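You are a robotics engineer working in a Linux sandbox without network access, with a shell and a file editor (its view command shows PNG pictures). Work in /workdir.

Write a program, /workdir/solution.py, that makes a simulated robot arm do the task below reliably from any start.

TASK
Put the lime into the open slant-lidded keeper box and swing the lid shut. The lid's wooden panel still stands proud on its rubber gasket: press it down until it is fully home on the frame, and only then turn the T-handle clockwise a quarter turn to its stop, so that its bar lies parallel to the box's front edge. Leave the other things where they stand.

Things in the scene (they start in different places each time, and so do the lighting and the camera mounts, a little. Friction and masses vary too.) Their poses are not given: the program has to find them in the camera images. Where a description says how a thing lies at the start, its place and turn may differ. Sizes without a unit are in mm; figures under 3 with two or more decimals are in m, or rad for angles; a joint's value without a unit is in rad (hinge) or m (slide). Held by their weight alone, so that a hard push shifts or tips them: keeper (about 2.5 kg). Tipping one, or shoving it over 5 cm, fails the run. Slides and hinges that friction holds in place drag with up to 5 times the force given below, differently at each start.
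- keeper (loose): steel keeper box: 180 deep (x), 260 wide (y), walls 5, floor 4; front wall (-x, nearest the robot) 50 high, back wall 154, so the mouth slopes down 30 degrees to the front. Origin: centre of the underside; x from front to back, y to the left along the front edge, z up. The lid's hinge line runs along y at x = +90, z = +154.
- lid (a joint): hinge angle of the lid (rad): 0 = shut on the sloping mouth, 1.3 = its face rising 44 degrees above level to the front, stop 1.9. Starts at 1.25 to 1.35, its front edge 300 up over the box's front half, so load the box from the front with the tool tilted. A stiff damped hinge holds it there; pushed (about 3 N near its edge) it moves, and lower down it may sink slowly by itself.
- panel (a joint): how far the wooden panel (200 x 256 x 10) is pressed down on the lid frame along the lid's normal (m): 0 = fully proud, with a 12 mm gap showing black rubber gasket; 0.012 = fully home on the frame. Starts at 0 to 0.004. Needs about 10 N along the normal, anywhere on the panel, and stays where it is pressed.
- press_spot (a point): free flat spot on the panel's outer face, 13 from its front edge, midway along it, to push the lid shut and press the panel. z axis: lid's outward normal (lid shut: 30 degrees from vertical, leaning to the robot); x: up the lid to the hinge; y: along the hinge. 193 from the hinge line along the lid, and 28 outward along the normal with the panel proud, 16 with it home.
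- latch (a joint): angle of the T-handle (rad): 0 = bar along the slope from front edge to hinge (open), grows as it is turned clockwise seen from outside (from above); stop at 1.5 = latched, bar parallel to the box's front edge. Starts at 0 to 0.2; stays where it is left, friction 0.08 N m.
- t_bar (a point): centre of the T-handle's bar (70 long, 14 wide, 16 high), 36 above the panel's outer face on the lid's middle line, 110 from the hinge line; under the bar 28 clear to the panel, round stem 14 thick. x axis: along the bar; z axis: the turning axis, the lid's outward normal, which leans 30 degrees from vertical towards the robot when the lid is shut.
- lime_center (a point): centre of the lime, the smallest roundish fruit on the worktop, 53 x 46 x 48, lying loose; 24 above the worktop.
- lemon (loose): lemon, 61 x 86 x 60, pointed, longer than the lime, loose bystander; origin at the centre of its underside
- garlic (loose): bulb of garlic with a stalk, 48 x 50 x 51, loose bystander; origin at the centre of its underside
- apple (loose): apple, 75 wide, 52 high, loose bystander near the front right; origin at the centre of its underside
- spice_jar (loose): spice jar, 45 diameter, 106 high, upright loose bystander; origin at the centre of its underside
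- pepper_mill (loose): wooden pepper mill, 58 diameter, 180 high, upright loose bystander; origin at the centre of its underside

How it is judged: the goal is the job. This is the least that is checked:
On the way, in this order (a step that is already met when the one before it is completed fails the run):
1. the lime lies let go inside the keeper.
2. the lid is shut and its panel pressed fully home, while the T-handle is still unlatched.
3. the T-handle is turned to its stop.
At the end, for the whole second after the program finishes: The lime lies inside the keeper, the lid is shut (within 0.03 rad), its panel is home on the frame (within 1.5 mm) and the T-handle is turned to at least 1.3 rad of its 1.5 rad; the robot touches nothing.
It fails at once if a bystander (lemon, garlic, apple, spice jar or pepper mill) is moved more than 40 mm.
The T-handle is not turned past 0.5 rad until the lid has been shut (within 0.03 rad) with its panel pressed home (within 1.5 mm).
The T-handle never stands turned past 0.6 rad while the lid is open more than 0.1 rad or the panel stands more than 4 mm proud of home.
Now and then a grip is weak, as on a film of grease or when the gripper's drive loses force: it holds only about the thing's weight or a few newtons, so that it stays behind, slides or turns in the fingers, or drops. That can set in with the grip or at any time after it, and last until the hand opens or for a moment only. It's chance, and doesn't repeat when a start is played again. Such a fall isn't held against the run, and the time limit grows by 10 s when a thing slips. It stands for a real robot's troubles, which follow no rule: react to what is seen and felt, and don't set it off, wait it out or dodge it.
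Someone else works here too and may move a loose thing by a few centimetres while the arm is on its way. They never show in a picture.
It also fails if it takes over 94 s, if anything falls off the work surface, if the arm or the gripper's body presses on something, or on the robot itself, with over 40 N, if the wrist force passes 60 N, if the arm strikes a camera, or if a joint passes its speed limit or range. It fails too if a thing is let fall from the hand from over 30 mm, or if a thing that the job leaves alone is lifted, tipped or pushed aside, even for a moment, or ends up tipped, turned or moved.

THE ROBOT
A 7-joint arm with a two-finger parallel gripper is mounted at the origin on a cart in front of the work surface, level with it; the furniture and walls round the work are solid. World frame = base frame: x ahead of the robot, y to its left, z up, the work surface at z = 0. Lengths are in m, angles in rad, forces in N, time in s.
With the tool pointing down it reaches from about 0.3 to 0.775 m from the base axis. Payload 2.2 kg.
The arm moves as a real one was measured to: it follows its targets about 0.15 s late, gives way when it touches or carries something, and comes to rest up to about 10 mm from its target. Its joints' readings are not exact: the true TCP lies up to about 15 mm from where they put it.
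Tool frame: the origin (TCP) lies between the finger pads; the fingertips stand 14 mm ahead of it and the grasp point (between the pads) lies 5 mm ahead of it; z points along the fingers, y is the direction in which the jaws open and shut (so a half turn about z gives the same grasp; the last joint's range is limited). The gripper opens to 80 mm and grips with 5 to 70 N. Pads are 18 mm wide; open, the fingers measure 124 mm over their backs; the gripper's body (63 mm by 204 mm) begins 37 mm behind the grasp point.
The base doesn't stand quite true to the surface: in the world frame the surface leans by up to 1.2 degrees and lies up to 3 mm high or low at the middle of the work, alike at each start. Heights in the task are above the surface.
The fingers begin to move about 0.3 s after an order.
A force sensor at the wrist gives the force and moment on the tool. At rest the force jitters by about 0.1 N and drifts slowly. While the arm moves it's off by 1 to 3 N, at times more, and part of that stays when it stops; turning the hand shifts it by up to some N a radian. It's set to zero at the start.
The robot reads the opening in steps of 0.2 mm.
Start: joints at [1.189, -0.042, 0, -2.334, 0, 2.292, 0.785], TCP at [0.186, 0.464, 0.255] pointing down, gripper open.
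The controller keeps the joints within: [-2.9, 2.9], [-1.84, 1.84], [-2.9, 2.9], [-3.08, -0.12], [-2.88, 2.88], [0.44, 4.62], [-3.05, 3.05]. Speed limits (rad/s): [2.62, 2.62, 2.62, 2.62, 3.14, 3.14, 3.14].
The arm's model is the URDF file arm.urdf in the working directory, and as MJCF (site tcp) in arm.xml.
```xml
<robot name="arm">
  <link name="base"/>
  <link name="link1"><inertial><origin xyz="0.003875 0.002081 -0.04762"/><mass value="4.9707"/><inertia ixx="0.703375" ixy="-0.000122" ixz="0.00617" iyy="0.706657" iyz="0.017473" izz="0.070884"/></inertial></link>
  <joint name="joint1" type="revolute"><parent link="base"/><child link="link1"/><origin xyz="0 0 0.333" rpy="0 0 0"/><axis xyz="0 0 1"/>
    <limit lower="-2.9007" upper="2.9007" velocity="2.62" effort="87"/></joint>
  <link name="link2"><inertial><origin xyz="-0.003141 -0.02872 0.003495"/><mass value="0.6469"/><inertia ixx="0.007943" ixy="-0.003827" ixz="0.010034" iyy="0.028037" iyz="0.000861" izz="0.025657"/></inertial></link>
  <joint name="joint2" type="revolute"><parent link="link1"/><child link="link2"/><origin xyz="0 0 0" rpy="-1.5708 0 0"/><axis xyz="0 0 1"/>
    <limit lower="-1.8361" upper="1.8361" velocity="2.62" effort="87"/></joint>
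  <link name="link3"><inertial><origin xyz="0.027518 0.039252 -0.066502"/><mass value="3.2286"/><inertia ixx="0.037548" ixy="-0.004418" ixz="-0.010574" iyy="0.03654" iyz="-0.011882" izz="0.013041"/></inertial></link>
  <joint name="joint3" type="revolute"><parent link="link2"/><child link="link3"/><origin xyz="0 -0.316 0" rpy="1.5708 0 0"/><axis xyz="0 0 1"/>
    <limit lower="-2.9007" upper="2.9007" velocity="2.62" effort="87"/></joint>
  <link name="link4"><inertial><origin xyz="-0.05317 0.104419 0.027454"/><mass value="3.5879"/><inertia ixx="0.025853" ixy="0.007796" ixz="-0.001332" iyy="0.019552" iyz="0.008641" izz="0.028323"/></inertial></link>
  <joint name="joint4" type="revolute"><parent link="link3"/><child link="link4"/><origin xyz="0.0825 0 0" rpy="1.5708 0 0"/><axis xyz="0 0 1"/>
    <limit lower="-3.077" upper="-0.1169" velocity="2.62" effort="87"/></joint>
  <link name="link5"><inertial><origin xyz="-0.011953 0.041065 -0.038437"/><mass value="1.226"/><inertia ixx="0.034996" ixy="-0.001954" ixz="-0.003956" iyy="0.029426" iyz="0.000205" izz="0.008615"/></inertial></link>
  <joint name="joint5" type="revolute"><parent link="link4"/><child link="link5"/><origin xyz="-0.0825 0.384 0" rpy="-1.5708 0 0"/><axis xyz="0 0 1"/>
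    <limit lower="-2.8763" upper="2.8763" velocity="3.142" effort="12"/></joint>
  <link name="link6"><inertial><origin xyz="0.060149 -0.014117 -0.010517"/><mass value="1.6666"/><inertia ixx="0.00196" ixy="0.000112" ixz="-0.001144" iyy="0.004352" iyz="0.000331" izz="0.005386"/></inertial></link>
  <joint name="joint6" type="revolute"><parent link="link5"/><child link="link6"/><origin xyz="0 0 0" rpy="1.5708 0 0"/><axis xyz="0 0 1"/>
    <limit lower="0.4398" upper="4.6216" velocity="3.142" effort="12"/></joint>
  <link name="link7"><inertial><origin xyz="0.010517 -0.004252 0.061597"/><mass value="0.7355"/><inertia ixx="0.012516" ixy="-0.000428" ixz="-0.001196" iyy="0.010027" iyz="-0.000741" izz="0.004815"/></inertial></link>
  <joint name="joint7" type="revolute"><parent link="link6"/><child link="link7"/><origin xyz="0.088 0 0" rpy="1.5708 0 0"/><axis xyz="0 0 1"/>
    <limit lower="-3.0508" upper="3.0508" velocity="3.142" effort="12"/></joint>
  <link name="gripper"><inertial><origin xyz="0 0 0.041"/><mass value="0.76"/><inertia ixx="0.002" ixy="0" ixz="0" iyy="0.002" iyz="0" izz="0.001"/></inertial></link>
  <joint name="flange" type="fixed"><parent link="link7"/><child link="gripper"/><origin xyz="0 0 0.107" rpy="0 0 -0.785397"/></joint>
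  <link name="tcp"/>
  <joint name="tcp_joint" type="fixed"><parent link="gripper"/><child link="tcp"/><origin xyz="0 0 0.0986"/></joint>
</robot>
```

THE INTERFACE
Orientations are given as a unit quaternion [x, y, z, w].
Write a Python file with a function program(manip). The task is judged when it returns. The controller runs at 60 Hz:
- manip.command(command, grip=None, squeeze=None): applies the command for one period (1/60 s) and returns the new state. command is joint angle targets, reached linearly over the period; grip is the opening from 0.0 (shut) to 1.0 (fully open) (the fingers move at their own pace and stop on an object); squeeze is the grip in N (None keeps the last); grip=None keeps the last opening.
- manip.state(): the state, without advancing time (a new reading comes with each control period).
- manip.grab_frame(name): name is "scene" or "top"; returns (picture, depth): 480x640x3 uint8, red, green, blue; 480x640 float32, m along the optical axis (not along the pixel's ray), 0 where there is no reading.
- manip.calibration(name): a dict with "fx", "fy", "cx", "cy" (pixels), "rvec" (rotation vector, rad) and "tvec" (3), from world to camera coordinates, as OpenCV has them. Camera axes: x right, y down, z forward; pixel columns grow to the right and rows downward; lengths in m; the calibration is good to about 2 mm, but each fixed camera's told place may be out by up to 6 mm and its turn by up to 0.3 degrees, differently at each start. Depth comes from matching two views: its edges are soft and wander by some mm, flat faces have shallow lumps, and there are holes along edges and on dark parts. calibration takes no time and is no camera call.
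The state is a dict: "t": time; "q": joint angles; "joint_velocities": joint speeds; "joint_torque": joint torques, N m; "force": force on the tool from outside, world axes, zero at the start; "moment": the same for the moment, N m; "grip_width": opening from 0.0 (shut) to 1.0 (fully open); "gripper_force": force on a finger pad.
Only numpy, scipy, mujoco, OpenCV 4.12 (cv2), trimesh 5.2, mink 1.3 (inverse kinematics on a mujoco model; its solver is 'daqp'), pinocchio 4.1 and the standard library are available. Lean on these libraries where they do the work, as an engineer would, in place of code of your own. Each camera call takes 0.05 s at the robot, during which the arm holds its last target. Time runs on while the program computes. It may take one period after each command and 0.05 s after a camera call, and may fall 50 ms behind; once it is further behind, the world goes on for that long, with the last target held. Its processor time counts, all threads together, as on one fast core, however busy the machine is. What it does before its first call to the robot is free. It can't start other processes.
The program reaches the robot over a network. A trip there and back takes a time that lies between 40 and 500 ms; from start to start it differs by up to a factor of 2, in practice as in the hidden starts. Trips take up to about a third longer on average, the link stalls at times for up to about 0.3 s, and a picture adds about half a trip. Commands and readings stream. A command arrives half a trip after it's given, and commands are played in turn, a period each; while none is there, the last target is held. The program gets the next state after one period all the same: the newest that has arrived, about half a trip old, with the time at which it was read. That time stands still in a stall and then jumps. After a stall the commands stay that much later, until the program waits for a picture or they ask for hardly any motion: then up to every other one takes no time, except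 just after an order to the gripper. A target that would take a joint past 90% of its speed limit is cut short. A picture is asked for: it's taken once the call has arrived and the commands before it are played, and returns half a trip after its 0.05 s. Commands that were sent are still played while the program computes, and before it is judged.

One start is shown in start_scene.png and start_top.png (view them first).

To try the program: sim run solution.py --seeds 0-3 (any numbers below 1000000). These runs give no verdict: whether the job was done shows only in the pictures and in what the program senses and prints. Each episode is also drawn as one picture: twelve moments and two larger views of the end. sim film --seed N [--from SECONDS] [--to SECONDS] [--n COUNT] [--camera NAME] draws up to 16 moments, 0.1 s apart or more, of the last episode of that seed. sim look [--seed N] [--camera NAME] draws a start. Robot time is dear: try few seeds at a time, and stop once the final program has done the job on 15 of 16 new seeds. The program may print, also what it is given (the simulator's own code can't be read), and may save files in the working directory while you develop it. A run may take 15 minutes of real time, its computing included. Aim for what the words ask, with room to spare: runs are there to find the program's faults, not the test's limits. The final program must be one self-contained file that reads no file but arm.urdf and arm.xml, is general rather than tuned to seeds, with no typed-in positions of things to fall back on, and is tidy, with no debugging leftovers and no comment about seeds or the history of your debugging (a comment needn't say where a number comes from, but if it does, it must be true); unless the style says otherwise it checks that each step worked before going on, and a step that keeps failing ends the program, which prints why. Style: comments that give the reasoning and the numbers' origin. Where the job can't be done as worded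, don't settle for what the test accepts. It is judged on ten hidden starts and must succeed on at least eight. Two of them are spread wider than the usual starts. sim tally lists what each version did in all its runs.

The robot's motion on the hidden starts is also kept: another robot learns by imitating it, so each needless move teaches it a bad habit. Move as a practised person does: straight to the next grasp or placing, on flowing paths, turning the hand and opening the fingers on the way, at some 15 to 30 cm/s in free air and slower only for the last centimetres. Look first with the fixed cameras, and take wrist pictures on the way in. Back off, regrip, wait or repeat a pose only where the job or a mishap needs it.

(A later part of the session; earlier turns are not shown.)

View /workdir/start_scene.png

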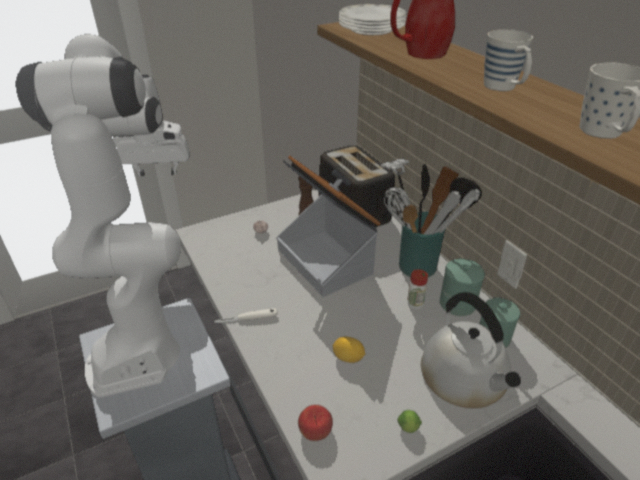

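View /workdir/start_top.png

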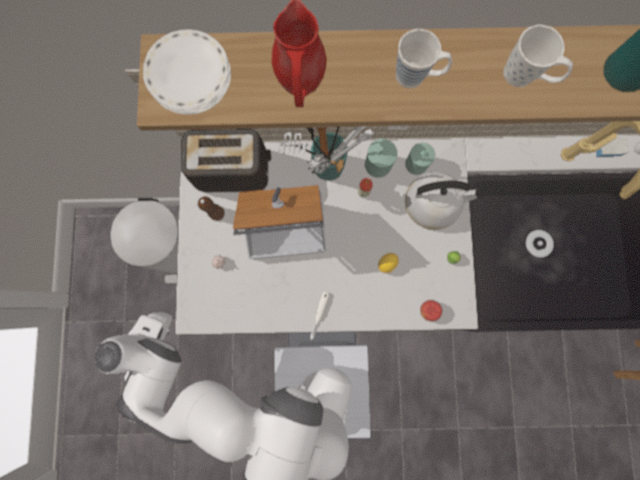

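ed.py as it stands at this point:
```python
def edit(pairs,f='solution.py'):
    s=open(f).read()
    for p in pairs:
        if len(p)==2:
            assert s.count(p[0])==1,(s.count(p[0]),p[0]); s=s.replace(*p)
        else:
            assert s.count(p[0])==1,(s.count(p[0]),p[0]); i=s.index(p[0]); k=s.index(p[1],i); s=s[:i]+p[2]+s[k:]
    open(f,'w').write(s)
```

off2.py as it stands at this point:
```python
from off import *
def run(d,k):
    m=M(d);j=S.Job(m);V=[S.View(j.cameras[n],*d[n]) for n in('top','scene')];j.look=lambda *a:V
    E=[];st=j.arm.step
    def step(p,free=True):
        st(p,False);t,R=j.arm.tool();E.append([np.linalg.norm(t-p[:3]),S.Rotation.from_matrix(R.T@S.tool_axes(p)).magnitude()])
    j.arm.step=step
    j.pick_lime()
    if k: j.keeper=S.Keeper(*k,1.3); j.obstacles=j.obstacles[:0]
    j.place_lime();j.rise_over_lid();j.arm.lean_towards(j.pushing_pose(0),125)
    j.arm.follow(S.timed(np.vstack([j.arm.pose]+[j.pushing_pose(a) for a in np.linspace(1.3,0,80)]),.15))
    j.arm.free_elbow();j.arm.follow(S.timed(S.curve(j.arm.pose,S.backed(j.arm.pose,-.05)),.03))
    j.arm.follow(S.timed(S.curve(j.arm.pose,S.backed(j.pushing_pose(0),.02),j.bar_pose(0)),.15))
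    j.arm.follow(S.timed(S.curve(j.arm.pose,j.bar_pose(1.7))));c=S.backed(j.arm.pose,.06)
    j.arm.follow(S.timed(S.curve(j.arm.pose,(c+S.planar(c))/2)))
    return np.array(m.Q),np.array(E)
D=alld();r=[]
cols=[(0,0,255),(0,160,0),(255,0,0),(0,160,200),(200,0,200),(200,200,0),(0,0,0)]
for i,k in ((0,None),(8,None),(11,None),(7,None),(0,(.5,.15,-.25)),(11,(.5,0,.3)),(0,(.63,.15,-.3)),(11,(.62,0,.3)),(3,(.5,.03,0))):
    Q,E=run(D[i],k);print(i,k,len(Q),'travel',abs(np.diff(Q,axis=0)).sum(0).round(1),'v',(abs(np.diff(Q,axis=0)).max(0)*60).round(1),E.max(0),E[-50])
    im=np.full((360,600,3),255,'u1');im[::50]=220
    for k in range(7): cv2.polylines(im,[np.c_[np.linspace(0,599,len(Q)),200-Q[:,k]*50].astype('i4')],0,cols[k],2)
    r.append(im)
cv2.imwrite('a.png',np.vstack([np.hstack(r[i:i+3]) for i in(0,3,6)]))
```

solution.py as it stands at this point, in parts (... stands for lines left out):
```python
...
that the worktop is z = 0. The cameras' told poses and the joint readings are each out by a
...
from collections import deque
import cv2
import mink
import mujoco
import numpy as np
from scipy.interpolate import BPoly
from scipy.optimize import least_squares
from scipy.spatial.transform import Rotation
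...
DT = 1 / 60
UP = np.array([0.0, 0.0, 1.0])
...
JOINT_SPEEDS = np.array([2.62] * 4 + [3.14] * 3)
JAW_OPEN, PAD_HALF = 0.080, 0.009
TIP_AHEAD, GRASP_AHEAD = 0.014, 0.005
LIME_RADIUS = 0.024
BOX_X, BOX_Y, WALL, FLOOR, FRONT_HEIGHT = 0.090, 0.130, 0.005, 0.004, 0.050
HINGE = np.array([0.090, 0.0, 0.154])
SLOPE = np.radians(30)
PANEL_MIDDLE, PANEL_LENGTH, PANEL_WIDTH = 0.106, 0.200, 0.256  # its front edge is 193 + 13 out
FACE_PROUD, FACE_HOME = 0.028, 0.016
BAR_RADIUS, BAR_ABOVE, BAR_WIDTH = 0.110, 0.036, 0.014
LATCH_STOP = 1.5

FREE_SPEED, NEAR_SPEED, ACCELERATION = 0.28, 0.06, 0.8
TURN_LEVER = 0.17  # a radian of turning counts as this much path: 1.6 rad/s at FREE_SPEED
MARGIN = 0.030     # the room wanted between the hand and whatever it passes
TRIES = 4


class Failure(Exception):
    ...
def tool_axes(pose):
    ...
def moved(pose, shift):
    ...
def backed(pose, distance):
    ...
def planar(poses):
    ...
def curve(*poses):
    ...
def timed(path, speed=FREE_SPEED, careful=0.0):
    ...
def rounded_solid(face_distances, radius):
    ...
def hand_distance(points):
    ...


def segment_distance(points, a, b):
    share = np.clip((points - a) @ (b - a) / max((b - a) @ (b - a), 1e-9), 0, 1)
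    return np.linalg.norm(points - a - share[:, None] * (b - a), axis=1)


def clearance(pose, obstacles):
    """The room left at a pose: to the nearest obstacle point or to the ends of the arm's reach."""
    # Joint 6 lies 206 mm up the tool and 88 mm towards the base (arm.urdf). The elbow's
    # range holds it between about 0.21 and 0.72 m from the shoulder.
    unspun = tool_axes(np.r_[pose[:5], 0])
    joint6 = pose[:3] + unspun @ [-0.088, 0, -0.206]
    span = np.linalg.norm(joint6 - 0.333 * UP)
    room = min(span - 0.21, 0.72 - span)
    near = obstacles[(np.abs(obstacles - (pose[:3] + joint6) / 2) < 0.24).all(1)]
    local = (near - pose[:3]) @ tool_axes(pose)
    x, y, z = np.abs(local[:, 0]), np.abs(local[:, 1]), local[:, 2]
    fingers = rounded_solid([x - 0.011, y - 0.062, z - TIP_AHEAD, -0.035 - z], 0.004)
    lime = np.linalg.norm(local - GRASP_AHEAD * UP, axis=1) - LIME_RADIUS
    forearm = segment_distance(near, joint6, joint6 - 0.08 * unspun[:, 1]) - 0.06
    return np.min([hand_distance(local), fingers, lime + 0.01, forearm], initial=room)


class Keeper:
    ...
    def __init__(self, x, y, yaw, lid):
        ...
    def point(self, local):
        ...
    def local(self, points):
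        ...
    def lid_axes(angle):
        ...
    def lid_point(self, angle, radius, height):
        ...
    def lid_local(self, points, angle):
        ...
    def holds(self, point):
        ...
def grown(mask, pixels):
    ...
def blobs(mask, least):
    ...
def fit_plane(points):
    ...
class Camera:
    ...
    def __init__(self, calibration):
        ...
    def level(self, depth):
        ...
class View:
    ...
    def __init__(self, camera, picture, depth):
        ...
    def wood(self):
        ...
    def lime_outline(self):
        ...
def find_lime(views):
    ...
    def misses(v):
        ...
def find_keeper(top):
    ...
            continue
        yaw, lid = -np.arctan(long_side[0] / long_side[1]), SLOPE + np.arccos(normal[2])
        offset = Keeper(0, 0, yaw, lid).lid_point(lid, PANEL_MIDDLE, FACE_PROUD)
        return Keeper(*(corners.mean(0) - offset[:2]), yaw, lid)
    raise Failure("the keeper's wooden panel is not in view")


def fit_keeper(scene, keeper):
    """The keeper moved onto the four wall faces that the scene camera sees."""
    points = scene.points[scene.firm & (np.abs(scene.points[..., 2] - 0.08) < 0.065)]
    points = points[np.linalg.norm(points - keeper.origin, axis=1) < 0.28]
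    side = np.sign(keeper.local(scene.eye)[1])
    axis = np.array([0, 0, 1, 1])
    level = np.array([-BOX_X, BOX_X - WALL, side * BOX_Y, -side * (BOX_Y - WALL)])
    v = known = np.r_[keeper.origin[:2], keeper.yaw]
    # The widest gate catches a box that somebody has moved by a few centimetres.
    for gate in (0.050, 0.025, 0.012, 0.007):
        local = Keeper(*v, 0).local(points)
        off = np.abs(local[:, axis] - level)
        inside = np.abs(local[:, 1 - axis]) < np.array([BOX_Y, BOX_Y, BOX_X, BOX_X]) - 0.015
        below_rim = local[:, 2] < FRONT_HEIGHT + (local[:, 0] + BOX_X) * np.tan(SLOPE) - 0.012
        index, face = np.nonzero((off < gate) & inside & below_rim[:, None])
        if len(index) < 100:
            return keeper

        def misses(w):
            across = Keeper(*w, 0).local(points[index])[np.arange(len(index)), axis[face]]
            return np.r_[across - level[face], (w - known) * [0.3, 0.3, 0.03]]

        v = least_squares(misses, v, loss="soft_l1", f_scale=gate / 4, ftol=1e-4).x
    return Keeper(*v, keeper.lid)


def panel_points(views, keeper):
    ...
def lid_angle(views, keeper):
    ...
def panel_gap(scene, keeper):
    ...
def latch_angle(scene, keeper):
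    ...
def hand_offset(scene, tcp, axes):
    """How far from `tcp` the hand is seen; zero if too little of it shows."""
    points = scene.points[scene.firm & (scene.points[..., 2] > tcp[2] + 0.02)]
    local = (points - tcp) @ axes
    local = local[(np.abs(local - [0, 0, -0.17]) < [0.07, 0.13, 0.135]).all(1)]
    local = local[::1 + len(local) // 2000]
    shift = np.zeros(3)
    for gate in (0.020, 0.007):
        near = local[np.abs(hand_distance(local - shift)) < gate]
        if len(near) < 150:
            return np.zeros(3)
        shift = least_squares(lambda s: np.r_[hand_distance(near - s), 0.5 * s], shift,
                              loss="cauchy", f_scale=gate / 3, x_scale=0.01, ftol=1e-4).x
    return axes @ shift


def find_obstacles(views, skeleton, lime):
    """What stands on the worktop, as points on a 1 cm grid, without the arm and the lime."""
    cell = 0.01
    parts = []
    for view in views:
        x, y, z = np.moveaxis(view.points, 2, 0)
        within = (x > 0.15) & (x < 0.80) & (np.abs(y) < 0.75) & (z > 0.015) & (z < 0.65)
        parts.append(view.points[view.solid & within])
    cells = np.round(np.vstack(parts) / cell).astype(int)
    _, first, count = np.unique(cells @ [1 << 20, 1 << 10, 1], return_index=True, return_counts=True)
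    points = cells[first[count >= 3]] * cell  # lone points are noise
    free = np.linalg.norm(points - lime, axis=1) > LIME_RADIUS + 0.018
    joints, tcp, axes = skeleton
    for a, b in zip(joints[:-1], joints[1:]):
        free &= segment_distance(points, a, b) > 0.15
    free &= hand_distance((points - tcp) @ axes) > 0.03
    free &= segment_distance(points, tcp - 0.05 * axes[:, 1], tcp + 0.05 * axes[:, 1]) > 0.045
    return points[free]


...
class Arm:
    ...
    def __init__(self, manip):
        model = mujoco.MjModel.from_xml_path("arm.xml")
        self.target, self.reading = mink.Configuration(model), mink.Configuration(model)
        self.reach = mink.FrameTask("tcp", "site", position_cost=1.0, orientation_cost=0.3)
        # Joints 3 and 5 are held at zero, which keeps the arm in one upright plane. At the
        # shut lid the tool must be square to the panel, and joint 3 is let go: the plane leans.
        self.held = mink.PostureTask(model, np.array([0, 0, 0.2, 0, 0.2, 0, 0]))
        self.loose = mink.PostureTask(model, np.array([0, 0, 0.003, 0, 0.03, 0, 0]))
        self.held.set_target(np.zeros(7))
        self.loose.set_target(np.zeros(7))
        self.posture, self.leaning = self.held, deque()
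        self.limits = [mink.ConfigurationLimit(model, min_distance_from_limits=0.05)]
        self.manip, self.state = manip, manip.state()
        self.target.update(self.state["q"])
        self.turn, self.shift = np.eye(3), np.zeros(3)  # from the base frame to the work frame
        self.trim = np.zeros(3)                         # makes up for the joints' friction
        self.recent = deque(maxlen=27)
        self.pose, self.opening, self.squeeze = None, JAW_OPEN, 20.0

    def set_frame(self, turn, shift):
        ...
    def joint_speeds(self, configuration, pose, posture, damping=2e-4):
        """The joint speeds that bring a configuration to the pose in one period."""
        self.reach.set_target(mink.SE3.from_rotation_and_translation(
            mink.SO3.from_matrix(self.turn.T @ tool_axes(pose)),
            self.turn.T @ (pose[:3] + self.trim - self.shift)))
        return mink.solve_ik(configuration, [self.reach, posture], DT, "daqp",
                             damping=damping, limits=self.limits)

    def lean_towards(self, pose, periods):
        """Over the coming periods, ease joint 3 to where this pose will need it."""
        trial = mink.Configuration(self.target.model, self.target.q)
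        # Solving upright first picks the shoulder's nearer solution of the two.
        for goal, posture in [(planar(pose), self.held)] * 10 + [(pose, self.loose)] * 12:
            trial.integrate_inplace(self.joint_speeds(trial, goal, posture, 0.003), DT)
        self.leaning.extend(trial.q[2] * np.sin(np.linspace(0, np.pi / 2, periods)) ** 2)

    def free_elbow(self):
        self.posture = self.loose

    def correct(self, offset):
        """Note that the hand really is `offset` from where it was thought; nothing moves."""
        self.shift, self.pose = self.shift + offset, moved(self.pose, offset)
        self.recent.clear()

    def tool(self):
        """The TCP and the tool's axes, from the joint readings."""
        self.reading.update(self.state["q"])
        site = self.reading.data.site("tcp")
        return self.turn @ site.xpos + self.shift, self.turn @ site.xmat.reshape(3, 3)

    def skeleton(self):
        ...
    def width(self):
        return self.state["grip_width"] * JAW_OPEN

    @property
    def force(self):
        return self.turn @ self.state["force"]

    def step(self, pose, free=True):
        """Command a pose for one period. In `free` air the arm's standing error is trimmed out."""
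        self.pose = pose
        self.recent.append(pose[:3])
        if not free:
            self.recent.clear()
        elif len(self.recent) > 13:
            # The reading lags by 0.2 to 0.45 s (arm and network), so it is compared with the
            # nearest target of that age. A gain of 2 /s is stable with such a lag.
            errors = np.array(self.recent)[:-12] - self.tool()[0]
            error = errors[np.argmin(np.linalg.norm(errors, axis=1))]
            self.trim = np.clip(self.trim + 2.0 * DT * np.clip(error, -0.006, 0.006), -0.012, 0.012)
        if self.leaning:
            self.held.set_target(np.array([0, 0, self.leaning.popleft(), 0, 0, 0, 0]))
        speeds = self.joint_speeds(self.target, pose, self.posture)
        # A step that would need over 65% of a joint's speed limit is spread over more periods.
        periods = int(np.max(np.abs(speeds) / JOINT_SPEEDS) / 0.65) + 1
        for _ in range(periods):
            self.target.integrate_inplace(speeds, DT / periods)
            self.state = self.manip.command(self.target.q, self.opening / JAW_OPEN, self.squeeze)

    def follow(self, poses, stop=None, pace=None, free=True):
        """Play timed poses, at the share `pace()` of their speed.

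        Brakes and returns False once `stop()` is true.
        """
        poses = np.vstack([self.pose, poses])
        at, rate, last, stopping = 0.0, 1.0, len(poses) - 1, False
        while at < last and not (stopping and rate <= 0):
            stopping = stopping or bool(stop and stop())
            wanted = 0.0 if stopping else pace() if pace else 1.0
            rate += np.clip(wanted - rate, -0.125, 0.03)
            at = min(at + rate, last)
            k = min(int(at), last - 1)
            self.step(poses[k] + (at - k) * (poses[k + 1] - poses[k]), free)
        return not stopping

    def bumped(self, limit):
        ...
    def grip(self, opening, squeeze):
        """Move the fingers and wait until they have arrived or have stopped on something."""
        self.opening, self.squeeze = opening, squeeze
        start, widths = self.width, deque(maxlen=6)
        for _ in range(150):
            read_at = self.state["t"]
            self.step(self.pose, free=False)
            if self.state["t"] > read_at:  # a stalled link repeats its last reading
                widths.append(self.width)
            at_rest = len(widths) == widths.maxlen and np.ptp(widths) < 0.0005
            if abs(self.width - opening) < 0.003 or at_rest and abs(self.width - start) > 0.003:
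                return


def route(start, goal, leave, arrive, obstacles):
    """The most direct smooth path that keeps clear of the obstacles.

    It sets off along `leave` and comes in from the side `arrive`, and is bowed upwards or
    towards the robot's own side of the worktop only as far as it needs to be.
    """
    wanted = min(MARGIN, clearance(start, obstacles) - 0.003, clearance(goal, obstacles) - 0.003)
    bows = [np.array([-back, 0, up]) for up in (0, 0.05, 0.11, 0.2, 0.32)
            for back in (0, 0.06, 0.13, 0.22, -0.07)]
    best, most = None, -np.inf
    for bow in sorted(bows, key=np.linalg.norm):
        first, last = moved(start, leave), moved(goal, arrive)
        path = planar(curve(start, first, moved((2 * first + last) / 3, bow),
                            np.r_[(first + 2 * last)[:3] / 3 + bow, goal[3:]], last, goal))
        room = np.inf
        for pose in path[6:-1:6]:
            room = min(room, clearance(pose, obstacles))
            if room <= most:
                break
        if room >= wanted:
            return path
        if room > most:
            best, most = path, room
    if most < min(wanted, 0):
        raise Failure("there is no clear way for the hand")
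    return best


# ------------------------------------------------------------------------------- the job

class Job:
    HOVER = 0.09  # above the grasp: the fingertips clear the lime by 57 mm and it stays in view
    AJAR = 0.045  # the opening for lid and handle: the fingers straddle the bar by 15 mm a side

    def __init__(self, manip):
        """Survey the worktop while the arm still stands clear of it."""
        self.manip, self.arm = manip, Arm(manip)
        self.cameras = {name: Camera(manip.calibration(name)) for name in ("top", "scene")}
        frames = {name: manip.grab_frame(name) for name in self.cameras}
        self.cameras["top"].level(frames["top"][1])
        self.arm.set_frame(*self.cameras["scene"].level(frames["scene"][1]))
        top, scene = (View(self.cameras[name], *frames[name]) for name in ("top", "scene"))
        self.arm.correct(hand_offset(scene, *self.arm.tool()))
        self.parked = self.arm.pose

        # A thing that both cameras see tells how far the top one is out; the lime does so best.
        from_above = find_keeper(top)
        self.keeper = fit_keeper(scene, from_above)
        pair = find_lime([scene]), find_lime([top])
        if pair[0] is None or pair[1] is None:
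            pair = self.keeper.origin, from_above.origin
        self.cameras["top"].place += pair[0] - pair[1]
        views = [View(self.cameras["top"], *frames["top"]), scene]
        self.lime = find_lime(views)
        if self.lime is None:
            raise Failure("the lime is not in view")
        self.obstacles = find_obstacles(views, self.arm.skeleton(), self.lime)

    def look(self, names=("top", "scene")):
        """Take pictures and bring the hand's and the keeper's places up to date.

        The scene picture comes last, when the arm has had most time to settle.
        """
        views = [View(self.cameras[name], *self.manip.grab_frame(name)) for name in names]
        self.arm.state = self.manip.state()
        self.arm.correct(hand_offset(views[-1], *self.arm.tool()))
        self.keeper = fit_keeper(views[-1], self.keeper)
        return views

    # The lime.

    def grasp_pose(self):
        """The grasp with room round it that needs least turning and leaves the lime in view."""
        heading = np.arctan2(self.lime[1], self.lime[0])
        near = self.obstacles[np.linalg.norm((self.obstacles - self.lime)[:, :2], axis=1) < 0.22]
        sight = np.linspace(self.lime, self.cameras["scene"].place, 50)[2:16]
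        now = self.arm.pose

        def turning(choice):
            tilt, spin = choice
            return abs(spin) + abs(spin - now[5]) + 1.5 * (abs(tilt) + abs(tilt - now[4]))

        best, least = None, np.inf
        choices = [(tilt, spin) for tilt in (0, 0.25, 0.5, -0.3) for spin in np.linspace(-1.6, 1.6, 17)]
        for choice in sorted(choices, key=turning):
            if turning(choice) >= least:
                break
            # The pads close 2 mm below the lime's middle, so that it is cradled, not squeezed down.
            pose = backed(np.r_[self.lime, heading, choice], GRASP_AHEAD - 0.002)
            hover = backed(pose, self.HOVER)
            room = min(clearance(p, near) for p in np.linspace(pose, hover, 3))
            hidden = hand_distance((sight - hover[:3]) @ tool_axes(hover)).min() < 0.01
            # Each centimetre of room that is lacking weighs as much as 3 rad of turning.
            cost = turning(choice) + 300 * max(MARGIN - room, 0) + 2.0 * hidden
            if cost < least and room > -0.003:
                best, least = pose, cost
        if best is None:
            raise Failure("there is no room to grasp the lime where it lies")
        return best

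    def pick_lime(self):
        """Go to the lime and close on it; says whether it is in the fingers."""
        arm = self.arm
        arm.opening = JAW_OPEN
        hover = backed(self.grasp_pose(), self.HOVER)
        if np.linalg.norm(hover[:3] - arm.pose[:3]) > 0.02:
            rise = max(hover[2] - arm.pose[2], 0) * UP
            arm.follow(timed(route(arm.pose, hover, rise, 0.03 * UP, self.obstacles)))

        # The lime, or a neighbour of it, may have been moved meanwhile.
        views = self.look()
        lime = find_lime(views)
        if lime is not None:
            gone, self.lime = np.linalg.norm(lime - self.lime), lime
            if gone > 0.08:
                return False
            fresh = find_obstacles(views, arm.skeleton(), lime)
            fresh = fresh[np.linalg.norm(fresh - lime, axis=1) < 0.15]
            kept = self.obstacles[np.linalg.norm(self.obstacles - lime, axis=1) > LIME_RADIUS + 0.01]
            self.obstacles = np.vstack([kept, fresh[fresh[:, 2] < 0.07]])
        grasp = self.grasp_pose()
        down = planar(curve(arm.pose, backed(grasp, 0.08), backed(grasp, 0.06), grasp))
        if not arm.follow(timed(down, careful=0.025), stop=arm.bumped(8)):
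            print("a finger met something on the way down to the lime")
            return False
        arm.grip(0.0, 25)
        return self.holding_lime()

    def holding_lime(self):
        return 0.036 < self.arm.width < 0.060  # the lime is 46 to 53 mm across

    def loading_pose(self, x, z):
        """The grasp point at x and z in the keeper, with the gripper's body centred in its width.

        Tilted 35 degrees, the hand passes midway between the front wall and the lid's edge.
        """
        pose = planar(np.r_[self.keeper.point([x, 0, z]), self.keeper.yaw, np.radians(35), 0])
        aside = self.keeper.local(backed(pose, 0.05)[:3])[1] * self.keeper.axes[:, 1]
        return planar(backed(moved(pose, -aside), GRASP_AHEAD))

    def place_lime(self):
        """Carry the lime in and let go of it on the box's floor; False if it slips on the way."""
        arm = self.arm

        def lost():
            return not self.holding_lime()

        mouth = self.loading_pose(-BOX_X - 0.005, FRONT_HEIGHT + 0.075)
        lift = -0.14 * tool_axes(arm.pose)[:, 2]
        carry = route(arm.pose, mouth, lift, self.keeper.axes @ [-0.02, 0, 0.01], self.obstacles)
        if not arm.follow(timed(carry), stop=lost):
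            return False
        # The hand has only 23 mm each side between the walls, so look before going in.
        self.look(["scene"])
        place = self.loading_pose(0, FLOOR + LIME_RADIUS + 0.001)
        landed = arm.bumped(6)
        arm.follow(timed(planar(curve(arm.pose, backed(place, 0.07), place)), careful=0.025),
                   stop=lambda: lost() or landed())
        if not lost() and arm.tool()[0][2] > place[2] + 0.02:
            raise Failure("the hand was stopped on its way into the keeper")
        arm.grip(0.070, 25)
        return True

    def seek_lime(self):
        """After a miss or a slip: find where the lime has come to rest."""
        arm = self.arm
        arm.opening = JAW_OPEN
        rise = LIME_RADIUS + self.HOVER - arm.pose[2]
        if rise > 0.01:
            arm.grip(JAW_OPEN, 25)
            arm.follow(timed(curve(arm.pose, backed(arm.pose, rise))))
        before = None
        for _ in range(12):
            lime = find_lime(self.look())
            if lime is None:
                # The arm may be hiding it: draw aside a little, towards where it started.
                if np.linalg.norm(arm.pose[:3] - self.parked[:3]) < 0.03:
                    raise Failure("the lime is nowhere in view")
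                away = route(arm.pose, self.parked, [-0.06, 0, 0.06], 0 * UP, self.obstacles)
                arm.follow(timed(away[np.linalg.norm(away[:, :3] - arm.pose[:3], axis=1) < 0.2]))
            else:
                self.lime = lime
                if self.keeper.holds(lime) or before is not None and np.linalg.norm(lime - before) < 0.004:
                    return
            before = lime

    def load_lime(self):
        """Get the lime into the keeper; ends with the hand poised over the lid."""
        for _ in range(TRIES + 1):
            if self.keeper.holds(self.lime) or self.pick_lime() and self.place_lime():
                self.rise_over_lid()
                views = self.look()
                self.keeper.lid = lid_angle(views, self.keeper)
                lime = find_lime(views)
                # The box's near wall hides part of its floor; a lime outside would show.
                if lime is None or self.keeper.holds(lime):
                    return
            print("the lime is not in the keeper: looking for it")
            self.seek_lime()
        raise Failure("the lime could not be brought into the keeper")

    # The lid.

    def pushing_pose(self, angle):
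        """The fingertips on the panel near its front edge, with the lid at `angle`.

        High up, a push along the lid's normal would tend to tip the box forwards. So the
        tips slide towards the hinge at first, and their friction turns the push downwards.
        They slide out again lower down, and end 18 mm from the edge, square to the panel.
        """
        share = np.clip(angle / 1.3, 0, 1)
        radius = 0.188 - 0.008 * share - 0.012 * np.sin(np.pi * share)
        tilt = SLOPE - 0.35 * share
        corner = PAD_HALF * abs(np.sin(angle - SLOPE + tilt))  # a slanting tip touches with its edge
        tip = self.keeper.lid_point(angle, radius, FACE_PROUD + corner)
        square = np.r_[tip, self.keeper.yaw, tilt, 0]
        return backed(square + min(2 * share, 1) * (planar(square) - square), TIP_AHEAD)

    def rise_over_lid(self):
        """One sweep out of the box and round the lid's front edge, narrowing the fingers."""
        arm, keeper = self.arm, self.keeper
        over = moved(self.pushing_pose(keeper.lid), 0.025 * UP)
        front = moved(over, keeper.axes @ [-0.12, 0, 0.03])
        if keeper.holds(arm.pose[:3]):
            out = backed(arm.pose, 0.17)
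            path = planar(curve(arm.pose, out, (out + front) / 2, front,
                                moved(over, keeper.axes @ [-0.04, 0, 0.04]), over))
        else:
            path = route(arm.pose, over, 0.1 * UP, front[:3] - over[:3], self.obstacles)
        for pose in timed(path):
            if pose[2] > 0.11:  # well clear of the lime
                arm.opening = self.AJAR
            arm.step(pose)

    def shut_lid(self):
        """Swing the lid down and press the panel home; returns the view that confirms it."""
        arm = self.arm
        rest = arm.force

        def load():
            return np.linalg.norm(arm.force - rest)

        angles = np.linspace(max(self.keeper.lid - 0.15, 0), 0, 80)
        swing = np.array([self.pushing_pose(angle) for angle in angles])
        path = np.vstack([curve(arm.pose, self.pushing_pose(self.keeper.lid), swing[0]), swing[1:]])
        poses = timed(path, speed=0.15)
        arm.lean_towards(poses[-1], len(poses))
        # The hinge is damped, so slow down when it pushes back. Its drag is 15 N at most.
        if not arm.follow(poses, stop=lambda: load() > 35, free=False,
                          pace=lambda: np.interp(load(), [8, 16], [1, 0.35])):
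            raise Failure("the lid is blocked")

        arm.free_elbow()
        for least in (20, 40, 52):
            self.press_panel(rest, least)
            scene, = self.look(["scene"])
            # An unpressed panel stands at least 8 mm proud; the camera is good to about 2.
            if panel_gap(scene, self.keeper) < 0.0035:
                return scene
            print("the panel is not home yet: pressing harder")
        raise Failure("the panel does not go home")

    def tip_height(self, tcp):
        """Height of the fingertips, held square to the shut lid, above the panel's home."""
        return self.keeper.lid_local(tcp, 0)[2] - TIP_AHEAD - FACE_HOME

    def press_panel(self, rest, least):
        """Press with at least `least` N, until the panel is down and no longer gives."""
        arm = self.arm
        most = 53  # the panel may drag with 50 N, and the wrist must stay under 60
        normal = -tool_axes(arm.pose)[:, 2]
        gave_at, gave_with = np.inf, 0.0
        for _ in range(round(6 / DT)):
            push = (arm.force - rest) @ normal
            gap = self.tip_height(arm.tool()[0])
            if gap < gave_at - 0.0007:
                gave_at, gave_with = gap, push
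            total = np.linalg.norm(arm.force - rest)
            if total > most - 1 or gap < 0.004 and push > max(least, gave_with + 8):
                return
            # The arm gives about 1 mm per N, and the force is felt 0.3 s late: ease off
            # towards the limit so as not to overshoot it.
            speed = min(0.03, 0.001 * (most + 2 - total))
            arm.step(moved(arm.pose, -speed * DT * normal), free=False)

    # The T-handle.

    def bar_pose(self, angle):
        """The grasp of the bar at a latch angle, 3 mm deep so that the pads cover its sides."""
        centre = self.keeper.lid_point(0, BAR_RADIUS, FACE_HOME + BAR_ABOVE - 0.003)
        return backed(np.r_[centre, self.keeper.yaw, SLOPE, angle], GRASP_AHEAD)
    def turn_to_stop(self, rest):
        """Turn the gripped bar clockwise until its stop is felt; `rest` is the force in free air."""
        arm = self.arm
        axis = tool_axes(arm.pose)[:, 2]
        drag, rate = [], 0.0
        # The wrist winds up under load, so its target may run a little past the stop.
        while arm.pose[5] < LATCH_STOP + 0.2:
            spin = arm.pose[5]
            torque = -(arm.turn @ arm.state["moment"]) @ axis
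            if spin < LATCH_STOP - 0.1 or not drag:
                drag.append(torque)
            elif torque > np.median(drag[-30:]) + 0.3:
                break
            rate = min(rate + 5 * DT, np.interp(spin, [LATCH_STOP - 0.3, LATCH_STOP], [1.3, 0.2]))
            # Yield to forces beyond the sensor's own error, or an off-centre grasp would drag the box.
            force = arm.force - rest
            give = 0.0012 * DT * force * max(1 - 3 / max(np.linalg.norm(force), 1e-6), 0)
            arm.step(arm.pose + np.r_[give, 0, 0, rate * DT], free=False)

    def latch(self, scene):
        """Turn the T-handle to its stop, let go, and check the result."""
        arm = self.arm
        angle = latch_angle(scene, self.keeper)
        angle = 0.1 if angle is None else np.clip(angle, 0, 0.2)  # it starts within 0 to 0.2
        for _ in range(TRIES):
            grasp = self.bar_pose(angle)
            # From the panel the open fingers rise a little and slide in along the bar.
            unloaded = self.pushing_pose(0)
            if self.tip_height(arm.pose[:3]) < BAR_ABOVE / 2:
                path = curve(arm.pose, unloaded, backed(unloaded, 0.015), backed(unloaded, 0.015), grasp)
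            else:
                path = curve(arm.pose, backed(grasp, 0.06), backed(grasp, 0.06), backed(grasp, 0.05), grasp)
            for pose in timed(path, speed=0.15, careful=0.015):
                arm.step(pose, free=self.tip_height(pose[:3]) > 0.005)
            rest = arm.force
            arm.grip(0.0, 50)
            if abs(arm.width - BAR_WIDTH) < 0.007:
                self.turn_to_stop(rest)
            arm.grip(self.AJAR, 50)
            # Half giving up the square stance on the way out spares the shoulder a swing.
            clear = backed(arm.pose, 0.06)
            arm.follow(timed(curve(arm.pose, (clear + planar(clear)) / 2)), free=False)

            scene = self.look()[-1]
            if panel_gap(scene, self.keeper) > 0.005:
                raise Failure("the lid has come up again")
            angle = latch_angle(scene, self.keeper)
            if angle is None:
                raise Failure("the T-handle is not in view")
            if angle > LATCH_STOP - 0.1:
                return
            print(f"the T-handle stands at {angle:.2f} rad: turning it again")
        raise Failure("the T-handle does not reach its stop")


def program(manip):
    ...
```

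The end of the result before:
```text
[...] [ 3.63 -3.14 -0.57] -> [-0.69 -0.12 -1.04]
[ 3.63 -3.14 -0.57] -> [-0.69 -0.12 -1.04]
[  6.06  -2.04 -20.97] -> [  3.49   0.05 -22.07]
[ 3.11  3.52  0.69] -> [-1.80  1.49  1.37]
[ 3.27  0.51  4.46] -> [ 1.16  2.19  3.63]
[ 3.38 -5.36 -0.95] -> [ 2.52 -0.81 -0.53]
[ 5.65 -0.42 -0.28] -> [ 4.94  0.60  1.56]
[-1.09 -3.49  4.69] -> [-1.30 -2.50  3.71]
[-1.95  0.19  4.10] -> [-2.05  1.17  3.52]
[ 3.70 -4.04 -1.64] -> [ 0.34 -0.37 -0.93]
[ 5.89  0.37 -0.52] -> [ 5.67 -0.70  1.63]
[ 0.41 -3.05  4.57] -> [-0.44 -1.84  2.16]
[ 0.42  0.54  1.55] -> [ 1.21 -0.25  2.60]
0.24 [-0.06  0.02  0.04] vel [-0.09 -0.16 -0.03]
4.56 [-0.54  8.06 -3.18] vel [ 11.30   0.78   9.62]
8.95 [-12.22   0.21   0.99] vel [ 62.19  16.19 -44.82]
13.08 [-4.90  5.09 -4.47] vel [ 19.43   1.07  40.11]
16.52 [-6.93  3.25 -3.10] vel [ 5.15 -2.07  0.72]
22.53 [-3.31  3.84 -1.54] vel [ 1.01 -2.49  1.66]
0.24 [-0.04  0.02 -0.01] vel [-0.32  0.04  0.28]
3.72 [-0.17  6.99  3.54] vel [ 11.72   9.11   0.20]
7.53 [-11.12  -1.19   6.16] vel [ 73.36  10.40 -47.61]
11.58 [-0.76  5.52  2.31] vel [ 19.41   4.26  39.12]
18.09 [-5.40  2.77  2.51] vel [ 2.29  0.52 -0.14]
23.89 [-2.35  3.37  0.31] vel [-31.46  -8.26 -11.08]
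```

```bash
cd /workdir; python - <<'E'
from ed import edit
edit([
('FREE_SPEED, NEAR_SPEED','''# Friction leaves each joint about this far short of its target; from logged moves of the arm.
JOINT_SLACK = np.array([0.004, 0.010, 0.002, 0.006, 0.002, 0.022, 0.018])

FREE_SPEED, NEAR_SPEED'''),
('        self.trim = np.zeros(3) ','        self.pose, self.opening','''        self.sense = np.zeros(7)  # the way each joint last moved, from -1 to 1
'''),
('''moved(self.pose, offset)
        self.recent.clear()
''','''moved(self.pose, offset)
'''),
('pose[:3] + self.trim - self.shift','pose[:3] - self.shift'),
('    def tool(self):','        site =','''    def tool(self, ago=0.0):
        """The TCP and the tool's axes by the joint readings, now or a moment `ago`."""
        self.reading.update(self.state["q"] - ago * self.state["joint_velocities"])
'''),
('    def step(self, pose, free=True):','        if self.leaning:','''    def step(self, pose):
        """Command a pose for one period."""
        self.pose = pose
'''),
('            self.state = self.manip.command(self.target.q, self.opening / JAW_OPEN, self.squeeze)','''            self.sense = np.clip(self.sense + speeds * DT / periods / 0.02, -1, 1)
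            self.state = self.manip.command(self.target.q + JOINT_SLACK * self.sense,
                                            self.opening / JAW_OPEN, self.squeeze)'''),
('pace=None, free=True)','pace=None)'),
('- poses[k]), free)','- poses[k]))'),
('self.step(self.pose, free=False)','self.step(self.pose)'),
('''        self.arm.correct(hand_offset(views[-1], *self.arm.tool()))
        self.keeper = fit_keeper(views[-1], self.keeper)
''','''        # The picture is older than this reading by the camera call's 0.05 s.
        self.arm.correct(hand_offset(views[-1], *self.arm.tool(ago=0.05)))
        self.keeper = fit_keeper(views[-1], self.keeper, self.arm.skeleton())
'''),
('fit_keeper(scene, from_above)','fit_keeper(scene, from_above, self.arm.skeleton())'),
('def fit_keeper(scene, keeper):','def fit_keeper(scene, keeper, skeleton):'),
('''< 0.28]
''','''< 0.28]
    points = points[off_arm(points, skeleton)]
'''),
('points = scene.points[scene.firm & (np.abs(scene.points[..., 2] - 0.08) < 0.065)]','points = scene.points[scene.firm & ~scene.wood() & (np.abs(scene.points[..., 2] - 0.08) < 0.065)]'),
('        if len(index) < 100:\n','        if np.bincount(axis[face], minlength=2).min() < 40:  # the arm hides too much of it\n'),
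('    free = np.linalg.norm(points - lime','\n\n# ------','''    apart = np.linalg.norm(points - lime, axis=1) > LIME_RADIUS + 0.018
    return points[apart & off_arm(points, skeleton)]
'''),
('def clearance(pose','''def off_arm(points, skeleton):
    """Which of the points are not on the robot itself."""
    joints, tcp, axes = skeleton
    free = hand_distance((points - tcp) @ axes) > 0.02
    free &= segment_distance(points, tcp - 0.05 * axes[:, 1], tcp + 0.05 * axes[:, 1]) > 0.04
    for a, b in zip(joints[:-1], joints[1:]):
        free &= segment_distance(points, a, b) > 0.15  # the links bulge far from their joints' line
    return free


def clearance(pose'''),
('        High up, a push along','        tilt = SLOPE -','''        The box slides easily, so the push should stay near the vertical. The tips therefore
        start a little towards the hinge and end a little towards the edge, 20 mm from it:
        their friction on the wood then takes up the sideways part of the push.
        """
        share = np.clip(angle / 1.3, 0, 1)
        radius = 0.186 - 0.015 * share
'''),
('over = moved(self.pushing_pose(keeper.lid), 0.025 * UP)','over = moved(self.pushing_pose(keeper.lid - self.FIRST_PUSH), 0.04 * UP)'),
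('    AJAR =','    FIRST_PUSH = 0.06  # the part of the lid\'s swing that is made by coming straight down on it\n    AJAR ='),
('        angles = np.linspace(max','        poses = timed(path','''        first = max(self.keeper.lid - self.FIRST_PUSH, 0)
        swing = np.array([self.pushing_pose(angle) for angle in np.linspace(0.9 * first, 0, 80)])
        path = np.vstack([curve(arm.pose, self.pushing_pose(first), swing[0]), swing[1:]])
'''),
(', free=False,\n',',\n'),
('        most = 53 ','    # The T-handle.','''        most = 54  # the panel may drag with 50 N, and the wrist must stay under 60
        # The box slides when pushed sideways with a quarter of its load or so, which a push along
        # the panel's normal soon does. At 12 degrees from the vertical it stays under 0.15.
        line = self.keeper.axes @ [-np.sin(np.radians(12)), 0, np.cos(np.radians(12))]
        gave_at, gave_with = np.inf, 0.0
        for _ in range(round(6 / DT)):
            force, tcp = arm.force - rest, arm.tool()[0]
            push, gap = force @ line, self.tip_height(tcp)
            if gap < gave_at - 0.001:
                gave_at, gave_with = gap, push
            seated = gap < 0.004 and push > max(least, gave_with + 8)
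            if seated or gap < -0.006 or np.linalg.norm(force) > most - 1:
                return
            # The arm gives about 1 mm per N, and the force is felt 0.3 s late: ease off
            # towards the limit so as not to overshoot it, and yield slowly to side forces.
            speed = min(0.03, 0.001 * (most + 2 - push))
            velocity = -speed * line + 0.0015 * (force - push * line)
            if self.keeper.lid_local(tcp, 0)[0] > 0.198:  # the tips are slipping towards the edge
                velocity = speed * tool_axes(arm.pose)[:, 2]
            arm.step(moved(arm.pose, velocity * DT))

'''),
('        drag, rate = [], 0.0','    def latch(','''        torques, rate = [0.0], 0.0
        # The wrist winds up under load, so its target may run a little past the stop.
        while arm.pose[5] < LATCH_STOP + 0.15:
            spin = arm.pose[5]
            torque = -(arm.turn @ arm.state["moment"]) @ axis
            if spin < LATCH_STOP - 0.03:
                torques.append(torque)
            elif torque > np.median(torques[-20:]) + 0.1:
                break
            # Creep up to the stop: about 0.7 N m would turn the whole box.
            rate = min(rate + 5 * DT, np.interp(spin, [LATCH_STOP - 0.2, LATCH_STOP], [1.3, 0.12]))
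            # Yield to forces beyond the sensor's own error, or an off-centre grasp would drag the box.
            force = arm.force - rest
            give = 0.0015 * DT * force * max(1 - 2 / max(np.linalg.norm(force), 1e-6), 0)
            arm.step(arm.pose + np.r_[give, 0, 0, rate * DT])

'''),
('            unloaded = self.pushing_pose(0)','            rest = arm.force','''            tcp = arm.tool()[0]
            if self.tip_height(tcp) < BAR_ABOVE / 2:
                touching = np.r_[tcp, arm.pose[3:]]
                raised = backed(touching, 0.026)
                path = np.vstack([curve(arm.pose, touching), curve(touching, raised, raised, grasp)])
            else:
                path = curve(arm.pose, *[backed(grasp, 0.06)] * 3, grasp)
            arm.follow(timed(path, speed=0.15, careful=0.01))
'''),
('/ 2)), free=False)','/ 2)))'),
('0.036 < self.arm.width < 0.060  # the lime is 46 to 53 mm across','0.033 < self.arm.width < 0.060  # the lime is 46 to 53 mm across, and gives a little'),
('[(pose, self.loose)] * 12','[(pose, self.loose)] * 25'),
('posture, 0.003), DT)','posture, 0.001), DT)'),
])
edit([('a.trim.copy()','np.zeros(3)')],'tail.txt')
E
sed -i 's/st(p,False)/st(p)/' off.py off2.py; sed -i 's/E.max(0),E\[-50\]/E.max(0),len(E)-E.argmax(0)/' off2.py; OMP_NUM_THREADS=1 python off2.py
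cat solution.py tail.txt > dev.py; sim run dev.py --seeds 1-3
```

```text
0 None 1046 travel [4.8 5.4 1.7 4.7 0.1 4.8 3.1] v [1.6 1.2 1.6 1.2 0.2 1.5 1.6] [0.0105 0.0465] [332 357]
8 None 951 travel [2.3 5.3 0.1 3.9 0.1 5.  2.6] v [0.8 1.1 0.2 1.3 0.  1.5 1.6] [0.0081 0.031 ] [520 651]
11 None 871 travel [3.5 4.4 2.2 3.1 0.2 5.  3.3] v [1.5 1.2 1.5 1.2 0.2 1.6 1.6] [0.0172 0.0667] [334 341]
7 None 869 travel [2.8 4.4 1.6 3.5 0.1 4.7 3.1] v [1.1 1.1 1.1 1.2 0.2 1.5 1.6] [0.0089 0.0402] [336 362]
0 (0.5, 0.15, -0.25) 1099 travel [6.  5.6 2.5 4.6 0.7 5.2 3.6] v [1.6 1.4 1.7 1.2 1.8 1.7 1.6] [0.0297 0.0895] [353 379]
11 (0.5, 0, 0.3) 911 travel [4.8 4.6 3.1 3.2 0.3 5.4 3.2] v [1.7 1.4 1.7 1.2 0.3 1.7 1.6] [0.0243 0.0876] [331 340]
0 (0.63, 0.15, -0.3) 1097 travel [4.6 5.2 1.2 4.8 0.5 4.4 3.2] v [0.7 1.  0.6 1.3 1.7 1.5 1.6] [0.0096 0.04  ] [564 368]
11 (0.62, 0, 0.3) 886 travel [2.5 4.2 0.9 3.3 0.1 4.6 2.9] v [0.6 1.  0.4 1.3 0.1 1.5 1.6] [0.0071 0.0343] [531 353]
3 (0.5, 0.03, 0) 946 travel [4.3 5.  3.1 3.9 0.4 5.4 2.9] v [1.7 1.4 1.7 1.2 0.7 1.7 1.6] [0.0137 0.0659] [ 14 325]
seed 1: ran (22.02 s, 0.36 s of it while the program computed)
  peaks (forces smoothed over 0.04 s; joint_speed as a share of its limit): {'wrist_N': 22.28, 'joint_speed': 0.49}
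  printed:
    start keeper [570.  127.2] 0.193 lid 1.31 lime [ 434.9 -152.1]
    3.7 pick_lime dhand [-0.4  6.7  3.3] keeper [572.1 127.9] 0.186 err [ 0.  -1.9 -3.2]
           find_lime [ 434.7 -152.4   24. ]
    4.7 grip 0.91s w 43.0 err [-0.  -0.   0.4] F [-3.5  0.7  0.7] ang [-0.34, 0.0, -0.2]
    7.5 place_lime dhand [-6.1 -7.2  0.6] keeper [569.9 127.6] 0.186 err [-6.6  3.1  1.5]
    8.7 grip 0.68s w 67.8 err [-3.1  0.5  0.3] F [-3.6 -0.9 -1.2] ang [0.22, 0.61, 0.03]
    11.6 load_lime dhand [ 7.7  7.  -0.1] keeper [570.5 127.4] 0.192 err [ 2.4  3.3 -9.9]
           lid_angle 1.31
           find_lime [594.9 135.6  24. ]
    15.0 shut_lid dhand [-6.4 -3.9 -1.8] keeper [569.4 127.2] 0.205 err [-2.1 -1.1 19.2]
           panel_gap -0.92
           latch_angle -0.07
    16.1 grip 0.85s w 13.7 err [-2.2  3.6  1.9] F [-4.1  2.4 -0.6] ang [0.2, 0.52, 0.0]
    19.0 grip 0.75s w 42.6 err [ 1.3  0.9 -4.2] F [-5.2  3.  -1.2] ang [0.2, 0.52, 1.57]
    20.6 latch dhand [ 3.1 -0.5 -4.8] keeper [571.1 127.3] 0.174 err [-1.4  0.3 -1.9]
           panel_gap -0.99
           latch_angle 1.47
    done: the lime is in the keeper, the panel is home and the T-handle is latched
    log 8061
seed 2: ran (23.97 s, 0.37 s of it while the program computed)
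  peaks (forces smoothed over 0.04 s; joint_speed as a share of its limit): {'wrist_N': 27.14, 'joint_speed': 0.51}; upsets: ['lime was moved 19 mm at 3.7 s']
  printed:
    start keeper [552.6  55. ] -0.160 lid 1.33 lime [ 428.4 -310.4]
    4.4 pick_lime dhand [2.2 7.2 0.6] keeper [552.6  55. ] -0.160 err [-1.2 -1.7 -4.4]
           find_lime [ 445.2 -319.8   24. ]
    5.5 grip 1.01s w 42.8 err [-1.   0.4 -0.1] F [-2.2  0.1  0.5] ang [-0.62, 0.0, 0.4]
    8.8 place_lime dhand [-10.   -5.8   0.6] keeper [552.6  54. ] -0.161 err [-6.5  4.4  2.2]
    10.0 grip 0.75s w 67.1 err [-2.8 -0.8  0.6] F [-1.2 -0.5 -0.4] ang [0.11, 0.63, 0.22]
    13.0 load_lime dhand [-0.3  3.5 -1.2] keeper [551.5  54.9] -0.155 err [  2.7  -0.4 -10. ]
           lid_angle 1.33
           find_lime [529.9  61.6  24. ]
    16.3 shut_lid dhand [ 1.3 -2.  -0.9] keeper [551.5  54.9] -0.155 err [-1.1 -0.2 18.6]
           panel_gap -0.69
           latch_angle 0.06
    17.4 grip 0.96s w 13.7 err [ 1.7  2.2 -2.6] F [-1.3  2.4 -0.2] ang [-0.15, 0.52, 0.06]
    20.6 grip 0.87s w 42.8 err [ 2.6  0.5 -4.3] F [-2.   0.6 -0.8] ang [-0.15, 0.52, 1.59]
    22.6 latch dhand [3.7 0.1 2.1] keeper [551.5  54.9] -0.155 err [-2.8 -0.8 -6.7]
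           panel_gap 0.16
           latch_angle 1.52
    done: the lime is in the keeper, the panel is home and the T-handle is latched
    log 129269
seed 3: ran (22.39 s, 0.29 s of it while the program computed)
  peaks (forces smoothed over 0.04 s; joint_speed as a share of its limit): {'wrist_N': 34.28, 'joint_speed': 0.57}; upsets: ['lime was moved 25 mm at 1.3 s']
  printed:
    start keeper [542.2  37.9] 0.022 lid 1.34 lime [507.1 391.9]
    2.5 pick_lime dhand [-1.8  0.3  1.3] keeper [541.8  37.7] 0.027 err [ 1.9 -4.4 -4. ]
           find_lime [494.9 414.5  24. ]
    3.5 grip 0.84s w 49.6 err [-3.2 -0.1 -0.2] F [-0.1 -0.6  0.2] ang [0.7, 0.25, 0.2]
    6.6 place_lime dhand [1.1 6.2 0.3] keeper [540.6  37.5] 0.034 err [-8.2 -5.9 -0.4]
    7.7 grip 0.69s w 67.1 err [-2.3 -1.9 -1. ] F [-0.  -1.3  0.2] ang [0.07, 0.61, 0.03]
    10.7 load_lime dhand [ 4.2  1.  -0.5] keeper [541.1  37.4] 0.032 err [ 4.2  1.3 -8.4]
           lid_angle 1.32
           find_lime [562.6  27.4  24. ]
    14.6 shut_lid dhand [-4.7 -3.7 -0. ] keeper [541.1  37.4] 0.032 err [-2.  -0.1 29.5]
           panel_gap -2.6
           latch_angle 0.15
    15.8 grip 1.05s w 13.7 err [1.2 4.4 0.4] F [ 0.8  1.4 -0.7] ang [0.03, 0.52, 0.15]
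    18.8 grip 0.74s w 42.6 err [ 2.8  0.4 -3.5] F [-0.7 -1.8 -0.6] ang [0.03, 0.52, 1.57]
    21.0 latch dhand [ 1.9 -1.  -1.4] keeper [542.5  36.4] 0.030 err [ -0.4   0.2 -13.5]
           panel_gap -1.82
           latch_angle 1.6
    done: the lime is in the keeper, the panel is home and the T-handle is latched
    log 37468
seed 1 drawn, picture: /workdir/pics/film_18_1.png
seed 2 drawn, picture: /workdir/pics/film_18_2.png
seed 3 drawn, picture: /workdir/pics/film_18_3.png
3 run
```

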